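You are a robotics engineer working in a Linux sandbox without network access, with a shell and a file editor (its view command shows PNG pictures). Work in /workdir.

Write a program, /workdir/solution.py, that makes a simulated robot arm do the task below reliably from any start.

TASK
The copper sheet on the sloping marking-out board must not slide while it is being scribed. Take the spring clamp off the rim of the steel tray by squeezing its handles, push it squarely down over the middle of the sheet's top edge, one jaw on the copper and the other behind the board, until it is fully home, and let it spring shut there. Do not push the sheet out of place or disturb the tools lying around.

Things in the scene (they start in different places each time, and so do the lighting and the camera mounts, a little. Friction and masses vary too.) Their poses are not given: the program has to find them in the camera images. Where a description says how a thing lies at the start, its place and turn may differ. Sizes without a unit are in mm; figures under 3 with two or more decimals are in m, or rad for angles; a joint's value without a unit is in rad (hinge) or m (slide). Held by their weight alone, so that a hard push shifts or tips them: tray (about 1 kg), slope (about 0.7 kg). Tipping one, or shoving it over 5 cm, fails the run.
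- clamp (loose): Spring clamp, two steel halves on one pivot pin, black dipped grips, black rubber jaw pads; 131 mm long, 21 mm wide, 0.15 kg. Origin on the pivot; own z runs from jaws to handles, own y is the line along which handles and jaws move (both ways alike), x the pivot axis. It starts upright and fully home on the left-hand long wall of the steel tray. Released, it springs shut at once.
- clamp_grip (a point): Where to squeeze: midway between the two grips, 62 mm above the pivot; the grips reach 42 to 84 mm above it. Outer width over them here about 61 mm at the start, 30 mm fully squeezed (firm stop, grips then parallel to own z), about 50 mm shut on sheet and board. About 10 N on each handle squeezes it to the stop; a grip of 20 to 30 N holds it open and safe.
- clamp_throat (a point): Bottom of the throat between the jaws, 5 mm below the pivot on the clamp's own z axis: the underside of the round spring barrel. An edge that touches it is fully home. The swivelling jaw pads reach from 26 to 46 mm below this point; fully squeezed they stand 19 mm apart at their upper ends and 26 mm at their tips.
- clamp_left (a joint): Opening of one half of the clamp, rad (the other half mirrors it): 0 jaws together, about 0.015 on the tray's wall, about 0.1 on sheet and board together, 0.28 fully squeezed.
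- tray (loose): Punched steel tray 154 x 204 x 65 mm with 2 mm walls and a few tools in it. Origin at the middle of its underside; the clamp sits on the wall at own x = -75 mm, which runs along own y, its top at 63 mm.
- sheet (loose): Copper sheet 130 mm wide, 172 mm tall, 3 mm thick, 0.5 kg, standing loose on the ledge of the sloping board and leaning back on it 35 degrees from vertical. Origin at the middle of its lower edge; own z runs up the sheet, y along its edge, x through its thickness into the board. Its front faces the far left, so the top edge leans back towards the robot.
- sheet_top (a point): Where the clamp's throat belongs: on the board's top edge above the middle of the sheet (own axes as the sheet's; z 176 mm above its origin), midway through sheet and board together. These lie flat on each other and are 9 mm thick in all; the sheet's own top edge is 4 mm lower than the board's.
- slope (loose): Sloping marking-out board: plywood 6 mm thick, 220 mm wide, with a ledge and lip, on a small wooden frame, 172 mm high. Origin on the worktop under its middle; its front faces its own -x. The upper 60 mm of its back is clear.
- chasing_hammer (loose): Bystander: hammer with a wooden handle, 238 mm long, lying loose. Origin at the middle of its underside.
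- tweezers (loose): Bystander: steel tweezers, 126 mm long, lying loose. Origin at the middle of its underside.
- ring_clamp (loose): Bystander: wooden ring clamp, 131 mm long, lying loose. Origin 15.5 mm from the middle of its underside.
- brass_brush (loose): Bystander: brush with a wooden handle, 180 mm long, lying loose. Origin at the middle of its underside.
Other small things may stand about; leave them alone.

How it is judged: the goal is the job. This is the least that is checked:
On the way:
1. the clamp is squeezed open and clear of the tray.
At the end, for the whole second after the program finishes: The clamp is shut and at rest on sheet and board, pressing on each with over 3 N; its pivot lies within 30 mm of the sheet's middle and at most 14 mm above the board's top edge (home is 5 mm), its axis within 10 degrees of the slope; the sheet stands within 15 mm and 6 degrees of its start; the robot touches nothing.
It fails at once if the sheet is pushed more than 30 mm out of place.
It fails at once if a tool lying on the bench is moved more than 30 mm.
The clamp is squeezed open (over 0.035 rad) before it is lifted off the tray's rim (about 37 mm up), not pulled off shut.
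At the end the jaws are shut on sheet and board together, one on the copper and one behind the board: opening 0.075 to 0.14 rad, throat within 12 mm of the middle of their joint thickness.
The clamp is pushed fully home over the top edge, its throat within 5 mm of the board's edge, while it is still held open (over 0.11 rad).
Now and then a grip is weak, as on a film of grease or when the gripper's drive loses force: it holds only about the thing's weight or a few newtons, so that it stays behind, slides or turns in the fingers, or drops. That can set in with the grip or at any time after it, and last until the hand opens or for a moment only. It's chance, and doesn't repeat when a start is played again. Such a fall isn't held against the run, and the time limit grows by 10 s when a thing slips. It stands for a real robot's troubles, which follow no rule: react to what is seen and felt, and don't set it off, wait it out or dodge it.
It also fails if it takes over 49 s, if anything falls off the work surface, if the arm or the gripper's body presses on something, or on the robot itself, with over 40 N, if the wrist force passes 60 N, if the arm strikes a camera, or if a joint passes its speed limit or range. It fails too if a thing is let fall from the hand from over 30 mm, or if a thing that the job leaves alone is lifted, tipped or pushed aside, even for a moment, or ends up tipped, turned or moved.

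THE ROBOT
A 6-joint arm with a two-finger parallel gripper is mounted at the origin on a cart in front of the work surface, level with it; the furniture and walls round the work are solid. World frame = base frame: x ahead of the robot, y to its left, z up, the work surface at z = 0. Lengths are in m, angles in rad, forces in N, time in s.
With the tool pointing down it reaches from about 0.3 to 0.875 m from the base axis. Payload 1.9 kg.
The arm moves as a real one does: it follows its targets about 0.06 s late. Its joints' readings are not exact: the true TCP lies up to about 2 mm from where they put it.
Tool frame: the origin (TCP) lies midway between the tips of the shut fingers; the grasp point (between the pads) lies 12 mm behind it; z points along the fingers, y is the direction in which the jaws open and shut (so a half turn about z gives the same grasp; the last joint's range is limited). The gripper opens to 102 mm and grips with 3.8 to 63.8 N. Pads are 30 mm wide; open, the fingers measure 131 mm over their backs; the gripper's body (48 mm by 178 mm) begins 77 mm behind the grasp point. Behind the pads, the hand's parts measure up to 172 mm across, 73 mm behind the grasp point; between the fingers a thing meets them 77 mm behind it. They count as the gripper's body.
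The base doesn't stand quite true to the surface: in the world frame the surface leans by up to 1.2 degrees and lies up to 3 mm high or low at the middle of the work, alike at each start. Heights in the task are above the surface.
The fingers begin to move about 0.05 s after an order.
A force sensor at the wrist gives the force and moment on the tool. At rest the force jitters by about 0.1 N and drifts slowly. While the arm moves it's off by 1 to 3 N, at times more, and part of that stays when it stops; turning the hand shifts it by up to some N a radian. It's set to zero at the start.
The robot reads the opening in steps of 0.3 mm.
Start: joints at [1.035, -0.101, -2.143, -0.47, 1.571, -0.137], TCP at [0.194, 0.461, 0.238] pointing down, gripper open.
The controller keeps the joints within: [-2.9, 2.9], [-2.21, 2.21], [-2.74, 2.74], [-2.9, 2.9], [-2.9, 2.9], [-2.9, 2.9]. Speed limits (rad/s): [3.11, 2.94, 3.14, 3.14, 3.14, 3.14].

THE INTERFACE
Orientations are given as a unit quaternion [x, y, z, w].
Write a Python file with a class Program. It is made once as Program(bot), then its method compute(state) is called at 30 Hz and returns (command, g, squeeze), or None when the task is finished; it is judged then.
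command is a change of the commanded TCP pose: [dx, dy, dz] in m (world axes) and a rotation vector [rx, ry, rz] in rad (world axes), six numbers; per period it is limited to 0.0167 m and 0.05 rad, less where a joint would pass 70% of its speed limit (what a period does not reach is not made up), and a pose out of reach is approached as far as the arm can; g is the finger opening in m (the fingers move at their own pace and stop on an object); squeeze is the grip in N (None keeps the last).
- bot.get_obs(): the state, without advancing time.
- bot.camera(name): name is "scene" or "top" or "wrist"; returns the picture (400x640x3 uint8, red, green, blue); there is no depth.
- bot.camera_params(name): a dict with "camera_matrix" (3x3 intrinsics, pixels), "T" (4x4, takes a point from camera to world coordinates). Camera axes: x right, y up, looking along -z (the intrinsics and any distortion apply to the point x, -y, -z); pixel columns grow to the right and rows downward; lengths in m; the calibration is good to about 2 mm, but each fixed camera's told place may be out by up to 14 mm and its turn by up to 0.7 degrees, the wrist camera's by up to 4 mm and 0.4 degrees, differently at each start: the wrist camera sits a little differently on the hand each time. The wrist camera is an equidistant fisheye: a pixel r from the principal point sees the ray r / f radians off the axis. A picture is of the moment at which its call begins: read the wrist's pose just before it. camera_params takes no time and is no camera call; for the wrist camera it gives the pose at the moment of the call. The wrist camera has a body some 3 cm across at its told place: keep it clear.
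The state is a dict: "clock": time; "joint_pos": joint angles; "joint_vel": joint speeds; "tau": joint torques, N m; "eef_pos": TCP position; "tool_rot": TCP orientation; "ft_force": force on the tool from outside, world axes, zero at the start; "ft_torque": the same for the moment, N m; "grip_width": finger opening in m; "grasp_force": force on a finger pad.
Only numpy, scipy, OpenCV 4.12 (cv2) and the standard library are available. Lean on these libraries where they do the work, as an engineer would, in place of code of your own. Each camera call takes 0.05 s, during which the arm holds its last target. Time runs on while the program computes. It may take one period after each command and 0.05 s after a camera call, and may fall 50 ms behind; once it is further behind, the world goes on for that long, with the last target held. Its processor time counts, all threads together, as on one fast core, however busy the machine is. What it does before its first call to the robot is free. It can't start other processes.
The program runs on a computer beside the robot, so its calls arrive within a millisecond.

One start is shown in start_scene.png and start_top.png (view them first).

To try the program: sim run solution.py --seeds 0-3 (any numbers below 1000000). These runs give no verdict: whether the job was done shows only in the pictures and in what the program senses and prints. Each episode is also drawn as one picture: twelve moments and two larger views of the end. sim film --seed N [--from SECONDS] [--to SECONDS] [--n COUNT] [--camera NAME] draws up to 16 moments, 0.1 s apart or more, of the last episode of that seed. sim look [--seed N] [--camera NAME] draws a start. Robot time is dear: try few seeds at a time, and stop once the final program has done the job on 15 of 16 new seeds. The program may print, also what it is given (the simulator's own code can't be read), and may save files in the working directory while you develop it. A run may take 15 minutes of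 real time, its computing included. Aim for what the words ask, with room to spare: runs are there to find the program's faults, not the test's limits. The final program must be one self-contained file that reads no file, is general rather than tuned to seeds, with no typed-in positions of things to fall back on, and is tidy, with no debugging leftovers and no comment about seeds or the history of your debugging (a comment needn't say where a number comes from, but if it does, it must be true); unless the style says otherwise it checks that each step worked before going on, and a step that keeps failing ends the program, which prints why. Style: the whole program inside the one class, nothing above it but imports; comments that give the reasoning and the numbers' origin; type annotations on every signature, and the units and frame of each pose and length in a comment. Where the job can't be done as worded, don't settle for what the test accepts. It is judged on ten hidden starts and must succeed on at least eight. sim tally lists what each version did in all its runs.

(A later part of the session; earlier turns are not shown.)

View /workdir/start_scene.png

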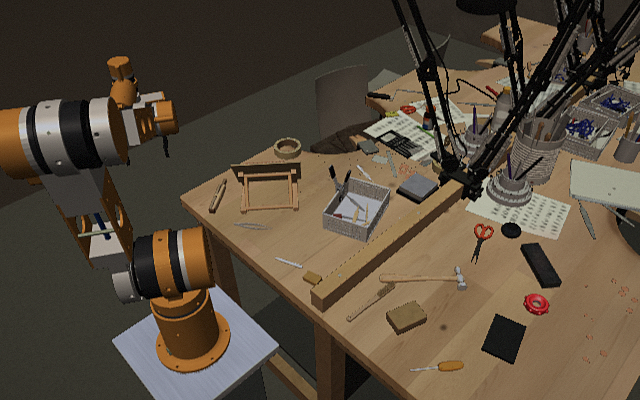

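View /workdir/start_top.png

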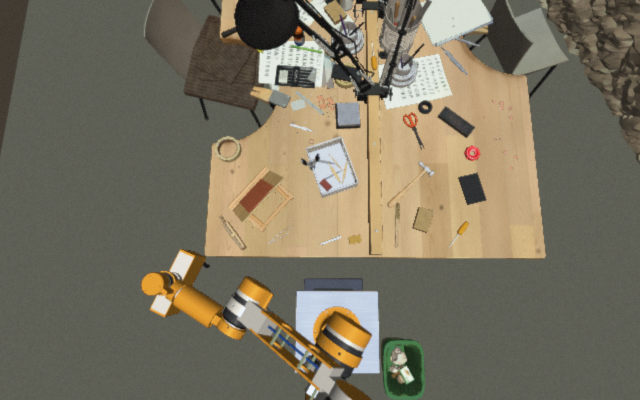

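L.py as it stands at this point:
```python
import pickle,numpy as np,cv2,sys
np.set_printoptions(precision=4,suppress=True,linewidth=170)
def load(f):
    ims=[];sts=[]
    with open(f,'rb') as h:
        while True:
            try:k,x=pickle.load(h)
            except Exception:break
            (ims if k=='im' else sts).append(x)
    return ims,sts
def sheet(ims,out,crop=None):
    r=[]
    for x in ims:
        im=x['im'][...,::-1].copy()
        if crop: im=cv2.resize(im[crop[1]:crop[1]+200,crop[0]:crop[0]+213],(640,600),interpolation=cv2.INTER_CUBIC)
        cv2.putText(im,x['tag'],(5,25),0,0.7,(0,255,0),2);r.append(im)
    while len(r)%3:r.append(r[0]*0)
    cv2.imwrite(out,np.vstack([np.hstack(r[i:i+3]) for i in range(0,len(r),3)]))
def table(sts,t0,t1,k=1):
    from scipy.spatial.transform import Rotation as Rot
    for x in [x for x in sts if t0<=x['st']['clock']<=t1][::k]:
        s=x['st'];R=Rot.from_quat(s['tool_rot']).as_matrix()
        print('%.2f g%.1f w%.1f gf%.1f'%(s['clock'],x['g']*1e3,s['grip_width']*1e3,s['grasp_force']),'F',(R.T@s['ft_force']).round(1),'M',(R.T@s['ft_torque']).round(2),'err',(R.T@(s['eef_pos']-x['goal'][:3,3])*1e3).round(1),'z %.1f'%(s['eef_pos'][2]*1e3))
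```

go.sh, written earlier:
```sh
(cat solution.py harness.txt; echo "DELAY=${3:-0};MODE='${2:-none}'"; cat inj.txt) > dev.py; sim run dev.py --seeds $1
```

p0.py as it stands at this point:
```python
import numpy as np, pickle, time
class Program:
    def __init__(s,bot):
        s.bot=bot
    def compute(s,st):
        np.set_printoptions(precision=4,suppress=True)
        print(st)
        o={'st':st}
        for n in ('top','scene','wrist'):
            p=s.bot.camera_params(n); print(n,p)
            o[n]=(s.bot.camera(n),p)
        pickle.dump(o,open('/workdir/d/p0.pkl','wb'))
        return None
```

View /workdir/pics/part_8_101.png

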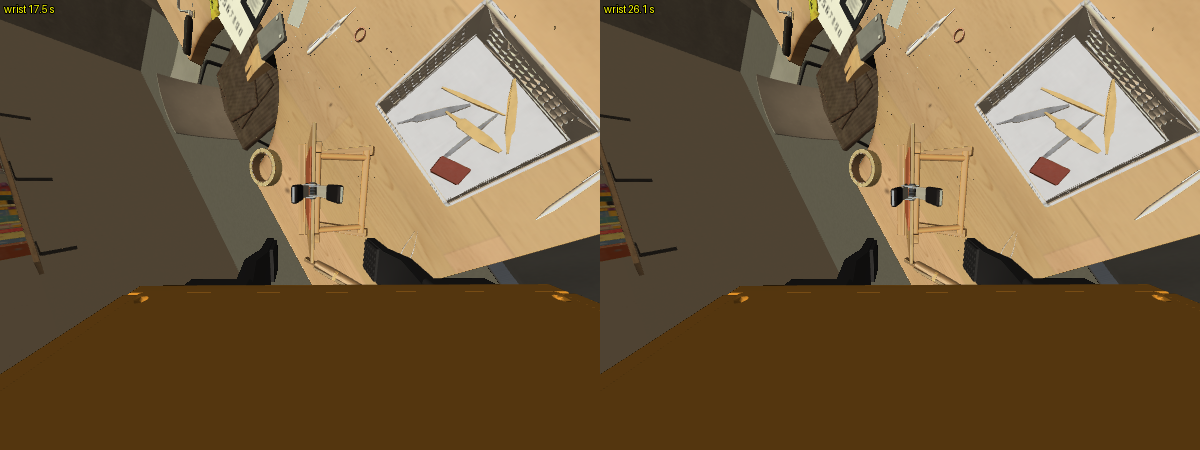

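```bash
cd /workdir && bash go.sh 101; python3 - <<'E'
from L import *
import glob,os
f=max(glob.glob('d/r_*.pkl'),key=os.path.getmtime)
i,s=load(f);table(s,12.0,16.2,2)
E
```

```text
seed 101: ran (18.83 s)
  peaks (forces smoothed over 0.04 s; joint_speed as a share of its limit): {'wrist_N': 6.48, 'joint_speed': 0.52}
  printed:
    /workdir/d/r_22212435.pkl
      3.8 choose 8 cost 0.27 pen 0
      6.9 choose 28 cost 0.59 pen 0
      16.4 choose 8 cost 0.06 pen 0
      17.5 fit red [0.5297 0.2798 0.1676] [-0.56  0.02  0.83] 0.87
      17.5 fit dark [0.5278 0.2779 0.1695] [0.02 0.55 0.83] 0.85
    At 17.5 s the clamp is -1.9 mm off the edge, 0.1 mm from the middle, 0.4 mm across and 0.7 degrees askew
seed 101 drawn, picture: /workdir/pics/film_37_101.png
1 run
12.00 g15.0 w29.1 gf30.0 F [ 0.8 -0.5 -0.4] M [-0.66 -0.01 -0.03] err [ 0.3 -2.6 -7.4] z 280.2
12.07 g15.0 w29.1 gf30.0 F [ 1.  -0.5  0.4] M [-0.72 -0.01 -0.03] err [ 0.1 -1.8 -6.1] z 276.0
12.13 g15.0 w29.1 gf30.0 F [ 1.1 -0.1  0.9] M [-0.74 -0.02 -0.03] err [-0.2 -0.6 -4.6] z 271.3
12.20 g15.0 w29.1 gf30.0 F [0.  0.7 0.7] M [-0.75 -0.02 -0.04] err [-0.4 -0.2 -3.8] z 267.7
12.27 g15.0 w29.1 gf30.0 F [0.9 1.  0.8] M [-0.73 -0.02 -0.04] err [-0.3 -0.3 -3.9] z 265.1
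12.33 g15.0 w29.1 gf30.0 F [ 1.5 -0.2  1.1] M [-0.73 -0.02 -0.04] err [-0.2 -0.5 -4.3] z 262.8
12.40 g15.0 w29.1 gf30.0 F [ 1.1 -0.2  1.9] M [-0.73 -0.   -0.03] err [-0.1 -0.7 -4.4] z 260.3
12.47 g15.0 w29.1 gf30.0 F [ 1.  -0.2  1.2] M [-0.72 -0.02 -0.03] err [-0.1 -0.8 -4.3] z 257.7
12.53 g15.0 w29.1 gf30.0 F [0.9 0.7 1.1] M [-0.72 -0.02 -0.03] err [-0.1 -0.7 -3.9] z 255.0
12.60 g15.0 w29.1 gf30.0 F [1.5 0.  1.6] M [-0.73 -0.02 -0.03] err [-0.1 -0.7 -3.6] z 252.5
12.67 g15.0 w29.1 gf30.0 F [1.  0.4 1.3] M [-0.73 -0.01 -0.04] err [-0.1 -0.7 -3.4] z 250.3
12.73 g15.0 w29.1 gf30.0 F [0.9 0.  0.6] M [-0.73 -0.01 -0.03] err [-0.1 -0.7 -3.3] z 248.3
12.80 g15.0 w29.1 gf30.0 F [1.  0.1 1.8] M [-0.74 -0.02 -0.03] err [-0.1 -0.8 -3.2] z 246.4
12.87 g15.0 w29.1 gf30.0 F [0.7 0.2 0.1] M [-0.74 -0.01 -0.03] err [-0.  -0.8 -3. ] z 244.6
12.93 g15.0 w29.1 gf30.0 F [1.1 0.7 1.1] M [-0.72 -0.02 -0.02] err [-0.  -0.8 -3. ] z 242.9
13.00 g15.0 w29.1 gf30.0 F [0.6 0.3 1. ] M [-0.72 -0.01 -0.02] err [-0.  -0.9 -2.9] z 241.3
13.07 g15.0 w29.1 gf30.0 F [0.6 0.6 0.6] M [-0.72 -0.02 -0.02] err [ 0.  -0.9 -3. ] z 239.8
13.13 g15.0 w29.1 gf30.0 F [1.  0.9 0.7] M [-0.72 -0.02 -0.02] err [-0.  -0.9 -2.9] z 238.2
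13.20 g15.0 w29.1 gf30.0 F [1.3 0.4 1.2] M [-0.72 -0.03 -0.03] err [-0.  -0.9 -2.9] z 236.6
13.27 g15.0 w29.1 gf30.0 F [0.7 0.7 1.2] M [-0.73 -0.02 -0.03] err [ 0.  -0.9 -2.8] z 235.0
13.33 g15.0 w29.1 gf30.0 F [0.8 0.3 1.1] M [-0.73 -0.02 -0.02] err [-0.  -0.9 -2.7] z 233.5
13.40 g15.0 w29.1 gf30.0 F [1.4 0.4 0.1] M [-0.73 -0.02 -0.04] err [-0.  -0.8 -2.7] z 232.0
13.47 g15.0 w29.1 gf30.0 F [1.4 0.5 0.7] M [-0.72 -0.02 -0.03] err [-0.  -0.8 -2.6] z 230.5
13.53 g15.0 w29.1 gf30.0 F [1.1 0.7 0.2] M [-0.73 -0.02 -0.04] err [-0.  -0.9 -2.6] z 229.1
13.60 g15.0 w29.1 gf30.0 F [1.2 0.5 0.7] M [-0.72 -0.02 -0.03] err [-0.  -0.8 -2.5] z 227.7
13.67 g15.0 w29.1 gf30.0 F [1.  0.7 1. ] M [-0.73 -0.02 -0.04] err [-0.  -0.8 -2.3] z 226.3
13.73 g15.0 w29.1 gf30.0 F [0.9 0.6 0.9] M [-0.72 -0.01 -0.02] err [-0.  -0.8 -2. ] z 224.9
13.80 g15.0 w29.1 gf30.0 F [0.9 0.7 1.4] M [-0.72 -0.02 -0.02] err [-0.1 -0.7 -1.7] z 223.7
13.87 g15.0 w29.1 gf30.0 F [1.  0.7 0.8] M [-0.73 -0.02 -0.03] err [-0.1 -0.7 -1.5] z 222.7
13.93 g15.0 w29.1 gf30.0 F [0.6 0.7 1. ] M [-0.72 -0.02 -0.02] err [-0.1 -0.8 -1.3] z 222.0
14.00 g15.0 w29.1 gf30.0 F [1.  0.9 1.4] M [-0.72 -0.02 -0.03] err [-0.  -0.8 -1.3] z 221.4
14.07 g15.0 w29.1 gf30.0 F [1.1 1.  1. ] M [-0.73 -0.03 -0.04] err [-0.  -0.9 -1.3] z 220.9
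14.13 g15.0 w29.1 gf30.0 F [1.2 0.6 1. ] M [-0.73 -0.03 -0.03] err [-0.  -0.9 -1.3] z 220.3
14.20 g15.0 w29.1 gf30.0 F [0.9 0.3 1.1] M [-0.72 -0.02 -0.03] err [ 0.  -0.9 -1.3] z 219.9
14.27 g15.0 w29.1 gf30.0 F [0.7 0.2 0.7] M [-0.73 -0.02 -0.03] err [ 0.  -0.9 -1.3] z 219.3
14.33 g15.0 w29.1 gf30.0 F [ 0.9  1.2 -1.6] M [-0.79 -0.07 -0.02] err [ 0.  -0.9 -1.3] z 218.7
14.40 g15.0 w29.1 gf30.0 F [ 0.6  1.1 -5.9] M [-0.92 -0.28 -0.03] err [ 0.2 -1.3 -0.8] z 218.7
14.47 g15.0 w29.1 gf30.0 F [-0.2  1.  -6.5] M [-0.84 -0.32 -0.03] err [ 0.3 -1.4 -0.7] z 218.6
14.53 g15.0 w29.1 gf30.0 F [ 0.1  1.1 -6.5] M [-0.85 -0.32 -0.03] err [ 0.3 -1.4 -0.7] z 218.6
14.60 g30.4 w29.1 gf30.0 F [-0.2  1.1 -6.6] M [-0.85 -0.31 -0.03] err [ 0.3 -1.4 -0.8] z 218.6
14.67 g32.8 w29.4 gf17.8 F [-0.1  0.9 -5.5] M [-0.8  -0.29 -0.03] err [ 0.3 -1.4 -0.8] z 218.6
14.73 g35.2 w31.5 gf8.3 F [ 0.3  1.3 -2. ] M [-0.83 -0.11 -0.03] err [ 0.3 -1.3 -0.9] z 218.5
14.80 g37.6 w33.9 gf7.7 F [ 0.5  0.4 -0.2] M [-0.67 -0.01 -0.02] err [ 0.2 -1.3 -1.1] z 218.3
14.87 g40.0 w36.0 gf7.8 F [ 0.9 -1.1 -2.7] M [-0.35  0.07 -0.03] err [-0.  -1.1 -1. ] z 217.9
14.93 g42.4 w38.4 gf7.5 F [ 1.1 -1.3 -3.4] M [-0.36  0.07 -0.03] err [-0.1 -1.  -0.9] z 217.6
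15.00 g44.8 w40.8 gf7.1 F [ 1.2 -1.  -3.1] M [-0.35  0.05 -0.03] err [-0.1 -1.  -0.9] z 217.3
15.07 g47.2 w43.3 gf6.8 F [ 1.2 -1.2 -3.8] M [-0.33  0.03 -0.03] err [-0.1 -1.  -0.9] z 217.0
15.13 g49.6 w45.7 gf6.7 F [ 1.2 -1.2 -4. ] M [-0.32  0.01 -0.04] err [-0.1 -1.  -0.9] z 216.7
15.20 g52.0 w48.1 gf6.5 F [ 1.2 -1.2 -3.8] M [-0.29  0.02 -0.03] err [-0.1 -1.  -0.9] z 216.4
15.27 g54.4 w50.5 gf6.3 F [ 1.  -1.2 -4. ] M [-0.3   0.   -0.03] err [-0.1 -1.  -0.9] z 216.1
15.33 g56.8 w52.9 gf6.1 F [ 0.8 -1.3 -3.5] M [-0.28  0.   -0.03] err [-0.1 -0.9 -0.9] z 215.8
15.40 g59.2 w55.4 gf5.8 F [ 0.9 -0.7 -4.2] M [-0.43 -0.01 -0.02] err [-0.  -0.8 -0.9] z 215.4
15.47 g61.6 w57.8 gf5.3 F [ 1.  -0.1 -5.3] M [-0.71 -0.04 -0.01] err [ 0.  -0.7 -0.6] z 214.9
15.53 g64.0 w59.9 gf0.0 F [ 1.1 -0.2 -0. ] M [-0.53 -0.02 -0.03] err [-0.1 -0.4 -0. ] z 214.3
15.60 g66.4 w62.3 gf0.0 F [ 0.9 -0.5 -0.3] M [-0.51 -0.01 -0.03] err [-0.2 -0.3  0.2] z 214.1
15.67 g70.6 w64.7 gf0.0 F [ 0.8 -0.4 -0.4] M [-0.52 -0.   -0.03] err [-0.2 -0.3  0.2] z 214.1
15.73 g77.5 w67.5 gf0.0 F [ 0.9 -0.5 -0.3] M [-0.5  -0.01 -0.03] err [-0.2 -0.3  0.2] z 214.1
15.80 g81.0 w73.0 gf0.0 F [ 0.8 -0.4 -0.4] M [-0.52 -0.01 -0.03] err [-0.2 -0.3  0.2] z 214.1
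15.87 g81.0 w78.5 gf0.0 F [ 0.8 -0.4 -0.4] M [-0.52 -0.01 -0.03] err [-0.2 -0.3  0.2] z 214.1
15.93 g81.0 w80.3 gf0.0 F [ 0.9 -0.1 -0.2] M [-0.53 -0.01 -0.03] err [-0.2 -0.3  3.5] z 214.1
16.00 g81.0 w81.0 gf0.0 F [ 1.1 -0.4  0.6] M [-0.46 -0.   -0.03] err [-0.5 -0.5 11.1] z 214.9
16.07 g81.0 w81.0 gf0.0 F [-0.2 -0.2  1.1] M [-0.52 -0.02 -0.03] err [-1.3  0.8 18.6] z 217.6
16.13 g81.0 w81.0 gf0.0 F [ 0.3 -0.1  0.5] M [-0.53 -0.02 -0.02] err [-1.6  1.1 21.1] z 226.0
16.20 g81.0 w81.0 gf0.0 F [ 0.8  0.  -0.1] M [-0.51 -0.03 -0.03] err [-1.2 -0.1 18.6] z 238.4
```

```bash
cd /workdir && sim run solution.py --seeds 104-109
```

```text
seed 104: ran (19.64 s, 0.07 s of it while the program computed)
  peaks (forces smoothed over 0.04 s; joint_speed as a share of its limit): {'wrist_N': 5.31, 'joint_speed': 0.51}
  printed:
    At 18.3 s the clamp is -3.0 mm off the edge, 0.0 mm from the middle, -0.2 mm across and 0.4 degrees askew
seed 105: ran (19.5 s, 0.07 s of it while the program computed)
  peaks (forces smoothed over 0.04 s; joint_speed as a share of its limit): {'wrist_N': 5.01, 'joint_speed': 0.52}
  printed:
    At 18.1 s the clamp is 3.8 mm off the edge, 1.8 mm from the middle, -3.6 mm across and 4.3 degrees askew
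seed 106: ran (19.63 s)
  peaks (forces smoothed over 0.04 s; joint_speed as a share of its limit): {'wrist_N': 5.21, 'joint_speed': 0.5}
  printed:
    At 18.3 s the clamp is -1.1 mm off the edge, 0.4 mm from the middle, -0.0 mm across and 0.5 degrees askew
seed 107: ran (27.27 s, 0.07 s of it while the program computed)
  peaks (forces smoothed over 0.04 s; joint_speed as a share of its limit): {'wrist_N': 5.76, 'joint_speed': 0.51}
  printed:
    At 17.1 s the clamp is 5.9 mm off the edge, 1.0 mm from the middle, -3.9 mm across and 4.8 degrees askew
    At 25.9 s the clamp is 3.3 mm off the edge, 0.6 mm from the middle, -4.2 mm across and 5.1 degrees askew
seed 108: ran (19.58 s, 0.05 s of it while the program computed)
  peaks (forces smoothed over 0.04 s; joint_speed as a share of its limit): {'wrist_N': 5.71, 'joint_speed': 0.51}
  printed:
    At 18.2 s the clamp is -2.4 mm off the edge, 0.1 mm from the middle, -0.0 mm across and 0.7 degrees askew
seed 109: ran (45.19 s, 0.06 s of it while the program computed)
  peaks (forces smoothed over 0.04 s; joint_speed as a share of its limit): {'wrist_N': 7.36, 'joint_speed': 0.53}
  printed:
    At 18.2 s the clamp is 4.9 mm off the edge, 3.1 mm from the middle, -3.7 mm across and 4.3 degrees askew
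    At 26.6 s the clamp is 4.7 mm off the edge, 0.1 mm from the middle, -3.3 mm across and 4.1 degrees askew
    At 35.0 s the clamp is 4.4 mm off the edge, -1.7 mm from the middle, -3.4 mm across and 4.6 degrees askew
    At 43.8 s the clamp is 3.5 mm off the edge, 1.0 mm from the middle, -3.6 mm across and 4.2 degrees askew
seed 104 drawn, picture: /workdir/pics/film_43_104.png
seed 105 drawn, picture: /workdir/pics/film_43_105.png
seed 106 drawn, picture: /workdir/pics/film_43_106.png
seed 107 drawn, picture: /workdir/pics/film_43_107.png
seed 108 drawn, picture: /workdir/pics/film_43_108.png
seed 109 drawn, picture: /workdir/pics/film_43_109.png
6 run
```

```bash
cd /workdir && sed -i 's/^    def compute(s,st):$/    def compute(s,st):/' inj.txt && cat >> inj.txt <<'E'
import os as _os
_B3=Program
class Program(_B3):
    def is_home(s,c):
        r=super().is_home(c);l=np.linalg.inv(s.sheet)@c;print('   z axis in sheet',l[:3,2],'width on release',)
        return r or ONCE
E
sed -i 's/echo "DELAY/echo "ONCE=${4:-0};DELAY/' go.sh; bash go.sh 109 none 0 1; python3 - <<'E'
from L import *
import glob,os
f=max(glob.glob('d/r_*.pkl'),key=os.path.getmtime)
i,s=load(f);table(s,14.2,16.9,1)
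E
```

```text
seed 109: ran (19.57 s)
  peaks (forces smoothed over 0.04 s; joint_speed as a share of its limit): {'wrist_N': 6.03, 'joint_speed': 0.49}
  printed:
    /workdir/d/r_22234388.pkl
      3.5 choose 8 cost 0.24 pen 0
      7.3 choose 28 cost 0.69 pen 0
      17.1 choose 8 cost 0.05 pen 0
      18.2 fit red [0.4713 0.3541 0.1678] [-0.56  0.02  0.83] 0.87
      18.2 fit dark [0.4712 0.3503 0.1766] [0.01 0.62 0.78] 0.83
    At 18.2 s the clamp is 4.9 mm off the edge, 2.9 mm from the middle, -3.8 mm across and 4.3 degrees askew
       z axis in sheet [ 0.07   -0.0257  0.9972] width on release
seed 109 drawn, picture: /workdir/pics/film_44_109.png
1 run
14.20 g15.0 w29.1 gf29.9 F [-0.   0.9  1.3] M [-0.7 -0.   0. ] err [-0.1 -0.9 -2.6] z 229.4
14.23 g15.0 w29.1 gf29.9 F [0.1 0.5 1.2] M [-0.7  -0.    0.01] err [-0.1 -0.9 -2.6] z 228.7
14.27 g15.0 w29.1 gf29.9 F [-0.2  0.9  1.1] M [-0.7  -0.01  0.  ] err [-0.1 -0.9 -2.6] z 228.0
14.30 g15.0 w29.1 gf29.9 F [0.  1.1 1. ] M [-0.72 -0.01  0.  ] err [-0.1 -0.8 -2.6] z 227.2
14.33 g15.0 w29.1 gf29.9 F [0.4 0.7 1.1] M [-0.71 -0.01  0.  ] err [-0.1 -0.8 -2.5] z 226.5
14.37 g15.0 w29.1 gf29.9 F [0.3 0.9 0.6] M [-0.71 -0.01  0.01] err [-0.1 -0.8 -2.5] z 225.8
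14.40 g15.0 w29.1 gf29.9 F [0.4 0.8 0.5] M [-0.7  -0.01  0.01] err [-0.1 -0.8 -2.3] z 225.1
14.43 g15.0 w29.1 gf29.9 F [0.1 1.1 0.4] M [-0.7  -0.01  0.01] err [-0.1 -0.8 -2.2] z 224.5
14.47 g15.0 w29.1 gf29.9 F [0.1 0.5 1. ] M [-0.7  -0.    0.01] err [-0.1 -0.8 -2. ] z 223.8
14.50 g15.0 w29.1 gf29.9 F [0.5 0.5 1.2] M [-0.7  -0.    0.01] err [-0.1 -0.7 -1.8] z 223.1
14.53 g15.0 w29.1 gf29.9 F [0.1 0.7 1.5] M [-0.7  -0.    0.01] err [-0.1 -0.7 -1.7] z 222.6
14.57 g15.0 w29.1 gf29.9 F [-0.4  0.6  1. ] M [-0.69 -0.    0.01] err [-0.2 -0.7 -1.6] z 222.0
14.60 g15.0 w29.1 gf29.9 F [0.  0.4 1.1] M [-0.69 -0.01  0.01] err [-0.2 -0.7 -1.5] z 221.6
14.63 g15.0 w29.1 gf29.9 F [0.3 0.3 1.1] M [-0.69 -0.    0.01] err [-0.1 -0.7 -1.4] z 221.2
14.67 g15.0 w29.1 gf29.9 F [0.2 0.5 1.2] M [-0.7  -0.01  0.01] err [-0.1 -0.8 -1.4] z 220.9
14.70 g15.0 w29.1 gf29.9 F [0.  0.4 1.1] M [-0.7 -0.  -0. ] err [-0.1 -0.8 -1.3] z 220.6
14.73 g15.0 w29.1 gf29.9 F [0.2 0.2 1.1] M [-0.7   0.    0.01] err [-0.1 -0.8 -1.3] z 220.3
14.77 g15.0 w29.1 gf29.9 F [-0.1  0.5  0.8] M [-0.7  -0.01  0.01] err [-0.1 -0.9 -1.3] z 220.0
14.80 g15.0 w29.1 gf29.9 F [0.  0.6 1. ] M [-0.7   0.    0.01] err [-0.1 -0.9 -1.3] z 219.8
14.83 g15.0 w29.1 gf29.9 F [0.1 0.7 0.6] M [-0.71 -0.01  0.01] err [-0.1 -0.9 -1.3] z 219.5
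14.87 g15.0 w29.1 gf29.9 F [0.1 0.5 0.8] M [-0.7 -0.   0. ] err [-0.1 -0.9 -1.3] z 219.2
14.90 g15.0 w29.1 gf29.9 F [0.5 0.4 0.8] M [-0.7 -0.   0. ] err [-0.1 -0.9 -1.4] z 219.0
14.93 g15.0 w29.1 gf29.9 F [0.2 0.2 0.8] M [-0.7  -0.01  0.  ] err [-0.1 -0.9 -1.3] z 218.8
14.97 g15.0 w29.1 gf29.9 F [0.4 0.2 1. ] M [-0.7  -0.01  0.  ] err [-0.1 -0.9 -1.4] z 218.5
15.00 g15.0 w29.1 gf29.9 F [0.4 0.1 0.8] M [-0.7  -0.01  0.  ] err [-0.1 -0.9 -1.4] z 218.2
15.03 g15.0 w29.1 gf29.9 F [ 0.4  0.2 -0.3] M [-0.74 -0.02 -0.  ] err [-0.1 -1.  -1.4] z 217.9
15.07 g15.0 w29.1 gf30.0 F [ 0.3  0.8 -3.9] M [-0.96 -0.08  0.01] err [-0.1 -1.1 -1.5] z 217.9
15.10 g15.0 w29.1 gf30.0 F [ 0.4  0.7 -4.8] M [-0.87 -0.08 -0.  ] err [-0.1 -1.3 -1. ] z 217.9
15.13 g15.0 w29.1 gf30.0 F [ 0.1  0.3 -5.6] M [-0.71 -0.08  0.01] err [-0.  -1.5 -0.8] z 217.8
15.17 g15.0 w29.1 gf30.0 F [ 0.1 -0.1 -6.2] M [-0.56 -0.09  0.01] err [-0.  -1.6 -0.6] z 217.7
15.20 g15.0 w29.1 gf30.0 F [ 0.1  0.4 -6.2] M [-0.63 -0.09  0.02] err [-0.  -1.6 -0.6] z 217.7
15.23 g15.0 w29.1 gf30.0 F [ 0.1  0.2 -6.2] M [-0.62 -0.08  0.01] err [-0.  -1.6 -0.7] z 217.8
15.27 g15.0 w29.1 gf30.0 F [ 0.1  0.2 -6.1] M [-0.63 -0.09  0.01] err [-0.  -1.6 -0.7] z 217.8
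15.30 g29.2 w29.1 gf30.0 F [ 0.2  0.3 -6.2] M [-0.63 -0.09  0.01] err [-0.  -1.6 -0.8] z 217.7
15.33 g30.4 w29.1 gf30.0 F [ 0.2  0.1 -6.1] M [-0.63 -0.1   0.02] err [-0.  -1.6 -0.8] z 217.7
15.37 g31.6 w29.1 gf30.0 F [ 0.1  0.2 -6. ] M [-0.63 -0.08  0.01] err [-0.  -1.5 -0.8] z 217.7
15.40 g32.8 w29.4 gf18.1 F [ 0.3  0.1 -4.8] M [-0.62 -0.07  0.01] err [-0.  -1.5 -0.8] z 217.7
15.43 g34.0 w30.4 gf9.3 F [ 0.4 -0.1 -3.9] M [-0.59 -0.01  0.01] err [-0.  -1.5 -0.8] z 217.6
15.47 g35.2 w31.5 gf8.6 F [ 0.5 -0.1 -3.3] M [-0.56  0.    0.01] err [-0.  -1.4 -0.8] z 217.5
15.50 g36.4 w32.5 gf8.1 F [ 0.5 -0.  -2.5] M [-0.5  -0.    0.01] err [-0.  -1.3 -0.9] z 217.4
15.53 g37.6 w33.9 gf7.9 F [ 0.5 -0.2 -1.6] M [-0.46 -0.    0.01] err [-0.  -1.2 -0.9] z 217.3
15.57 g38.8 w34.9 gf7.7 F [ 0.6 -0.2 -1.4] M [-0.51 -0.    0.01] err [-0.  -1.1 -1. ] z 217.2
15.60 g40.0 w36.0 gf7.7 F [ 0.7 -1.  -2.4] M [-0.42  0.01  0.01] err [-0.1 -1.  -0.9] z 217.0
15.63 g41.2 w37.4 gf7.7 F [ 0.3 -1.1 -3.9] M [-0.32  0.01  0.  ] err [-0.1 -0.8 -0.9] z 216.7
15.67 g42.4 w38.4 gf7.6 F [ 0.2 -1.3 -4.5] M [-0.26  0.03  0.01] err [-0.  -0.8 -0.8] z 216.5
15.70 g43.6 w39.8 gf7.4 F [ 0.3 -1.2 -4.4] M [-0.32  0.02  0.01] err [-0.1 -0.8 -0.8] z 216.5
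15.73 g44.8 w40.8 gf7.3 F [ 0.5 -1.  -4.3] M [-0.33  0.02  0.  ] err [-0.1 -0.8 -0.8] z 216.3
15.77 g46.0 w42.2 gf7.1 F [ 0.8 -1.  -4.1] M [-0.32  0.03  0.01] err [-0.1 -0.8 -0.8] z 216.2
15.80 g47.2 w43.3 gf6.9 F [ 0.6 -0.9 -3.9] M [-0.3   0.03  0.  ] err [-0.1 -0.8 -0.8] z 216.1
15.83 g48.4 w44.6 gf6.8 F [ 0.4 -1.3 -4. ] M [-0.3   0.03 -0.  ] err [-0.1 -0.8 -0.8] z 215.9
15.87 g49.6 w45.7 gf6.7 F [ 0.5 -1.2 -3.8] M [-0.29  0.03  0.01] err [-0.2 -0.8 -0.8] z 215.8
15.90 g50.8 w46.7 gf6.6 F [ 0.6 -1.3 -3.8] M [-0.31  0.01  0.  ] err [-0.2 -0.8 -0.7] z 215.6
15.93 g52.0 w48.1 gf6.5 F [ 0.5 -1.3 -3.5] M [-0.29  0.02  0.01] err [-0.1 -0.8 -0.8] z 215.5
15.97 g53.2 w49.1 gf6.4 F [ 0.4 -0.9 -3.2] M [-0.33  0.01  0.01] err [-0.2 -0.7 -0.8] z 215.3
16.00 g54.4 w50.5 gf6.3 F [ 0.3 -0.9 -3.5] M [-0.34  0.01  0.01] err [-0.2 -0.7 -0.8] z 215.1
16.03 g55.6 w51.6 gf6.2 F [ 0.3 -0.7 -3.5] M [-0.34  0.01  0.  ] err [-0.2 -0.7 -0.8] z 215.0
16.07 g56.8 w52.9 gf6.1 F [ 0.5 -0.7 -3.4] M [-0.35  0.01  0.01] err [-0.2 -0.7 -0.8] z 214.8
16.10 g58.0 w54.0 gf6.0 F [ 0.3 -0.3 -3.7] M [-0.47  0.    0.  ] err [-0.2 -0.7 -0.8] z 214.6
16.13 g59.2 w55.4 gf5.9 F [ 0.4 -0.2 -3.7] M [-0.55 -0.01  0.01] err [-0.2 -0.6 -0.8] z 214.4
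16.17 g60.4 w56.4 gf5.8 F [ 0.1  0.3 -4.5] M [-0.71 -0.02  0.01] err [-0.1 -0.6 -0.7] z 214.2
16.20 g61.6 w57.8 gf5.6 F [ 0.   1.2 -5.2] M [-0.91 -0.03  0.03] err [-0.1 -0.5 -0.5] z 214.0
16.23 g62.8 w58.8 gf2.2 F [ 0.2 -0.1 -3.1] M [-0.55  0.02  0.06] err [-0.1 -0.4 -0.2] z 213.7
16.27 g64.0 w59.9 gf0.0 F [ 0.3 -0.5  0.5] M [-0.52 -0.   -0.  ] err [-0.2 -0.3  0. ] z 213.4
16.30 g65.2 w61.2 gf0.0 F [ 0.2 -0.2  0.4] M [-0.52  0.    0.01] err [-0.2 -0.2  0.2] z 213.3
16.33 g66.4 w62.3 gf0.0 F [ 0.3 -0.3  0.1] M [-0.51 -0.01  0.01] err [-0.2 -0.2  0.2] z 213.2
16.37 g67.1 w63.7 gf0.0 F [ 0.3 -0.1  0.1] M [-0.51 -0.01  0.01] err [-0.2 -0.2  0.2] z 213.2
16.40 g70.6 w64.7 gf0.0 F [ 0.2 -0.2 -0.1] M [-0.5  -0.01  0.01] err [-0.2 -0.2  0.2] z 213.2
16.43 g74.1 w65.7 gf0.0 F [ 0.1 -0.2  0.1] M [-0.5 -0.   0. ] err [-0.2 -0.2  0.2] z 213.2
16.47 g77.5 w67.5 gf0.0 F [ 0.4 -0.2  0.1] M [-0.5  -0.01  0.01] err [-0.2 -0.2  0.2] z 213.2
16.50 g81.0 w69.9 gf0.0 F [ 0.2 -0.1  0.2] M [-0.5  -0.01  0.01] err [-0.2 -0.2  0.2] z 213.2
16.53 g81.0 w73.0 gf0.0 F [ 0.  -0.2  0. ] M [-0.5  -0.01  0.01] err [-0.2 -0.2  0.2] z 213.3
16.57 g81.0 w76.1 gf0.0 F [ 0.1 -0.3  0.1] M [-0.5  -0.01  0.01] err [-0.2 -0.3  0.2] z 213.3
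16.60 g81.0 w78.5 gf0.0 F [ 0.1 -0.2 -0. ] M [-0.49 -0.01  0.01] err [-0.2 -0.3  0.2] z 213.3
16.63 g81.0 w79.9 gf0.0 F [ 0.1 -0.2  0.1] M [-0.5  -0.01  0.  ] err [-0.2 -0.3  1.1] z 213.3
16.67 g81.0 w80.3 gf0.0 F [ 0.2 -0.2  0.2] M [-0.52 -0.01  0.01] err [-0.2 -0.4  3.5] z 213.4
16.70 g81.0 w80.6 gf0.0 F [ 0.5 -0.3 -0.1] M [-0.48 -0.    0.01] err [-0.2 -0.6  6.9] z 213.8
16.73 g81.0 w81.0 gf0.0 F [ 0.3 -1.7 -0. ] M [-0.45 -0.    0.01] err [-0.3 -0.5 10.9] z 214.4
16.77 g81.0 w81.0 gf0.0 F [ 0.4 -0.6  0.9] M [-0.49  0.    0.  ] err [-0.6  0.2 15. ] z 215.2
16.80 g81.0 w81.0 gf0.0 F [-0.1 -0.9  0.3] M [-0.51 -0.01  0.  ] err [-1.   1.  18.3] z 217.1
16.83 g81.0 w81.0 gf0.0 F [ 0.1 -0.5  1.4] M [-0.53 -0.01  0.  ] err [-1.2  1.4 20.2] z 220.4
16.87 g81.0 w81.0 gf0.0 F [0.  1.2 1. ] M [-0.51 -0.01  0.  ] err [-1.3  1.4 20.8] z 225.2
16.90 g81.0 w81.0 gf0.0 F [0.3 1.5 1.2] M [-0.52 -0.01  0.  ] err [-1.2  1.  20.1] z 231.1
```

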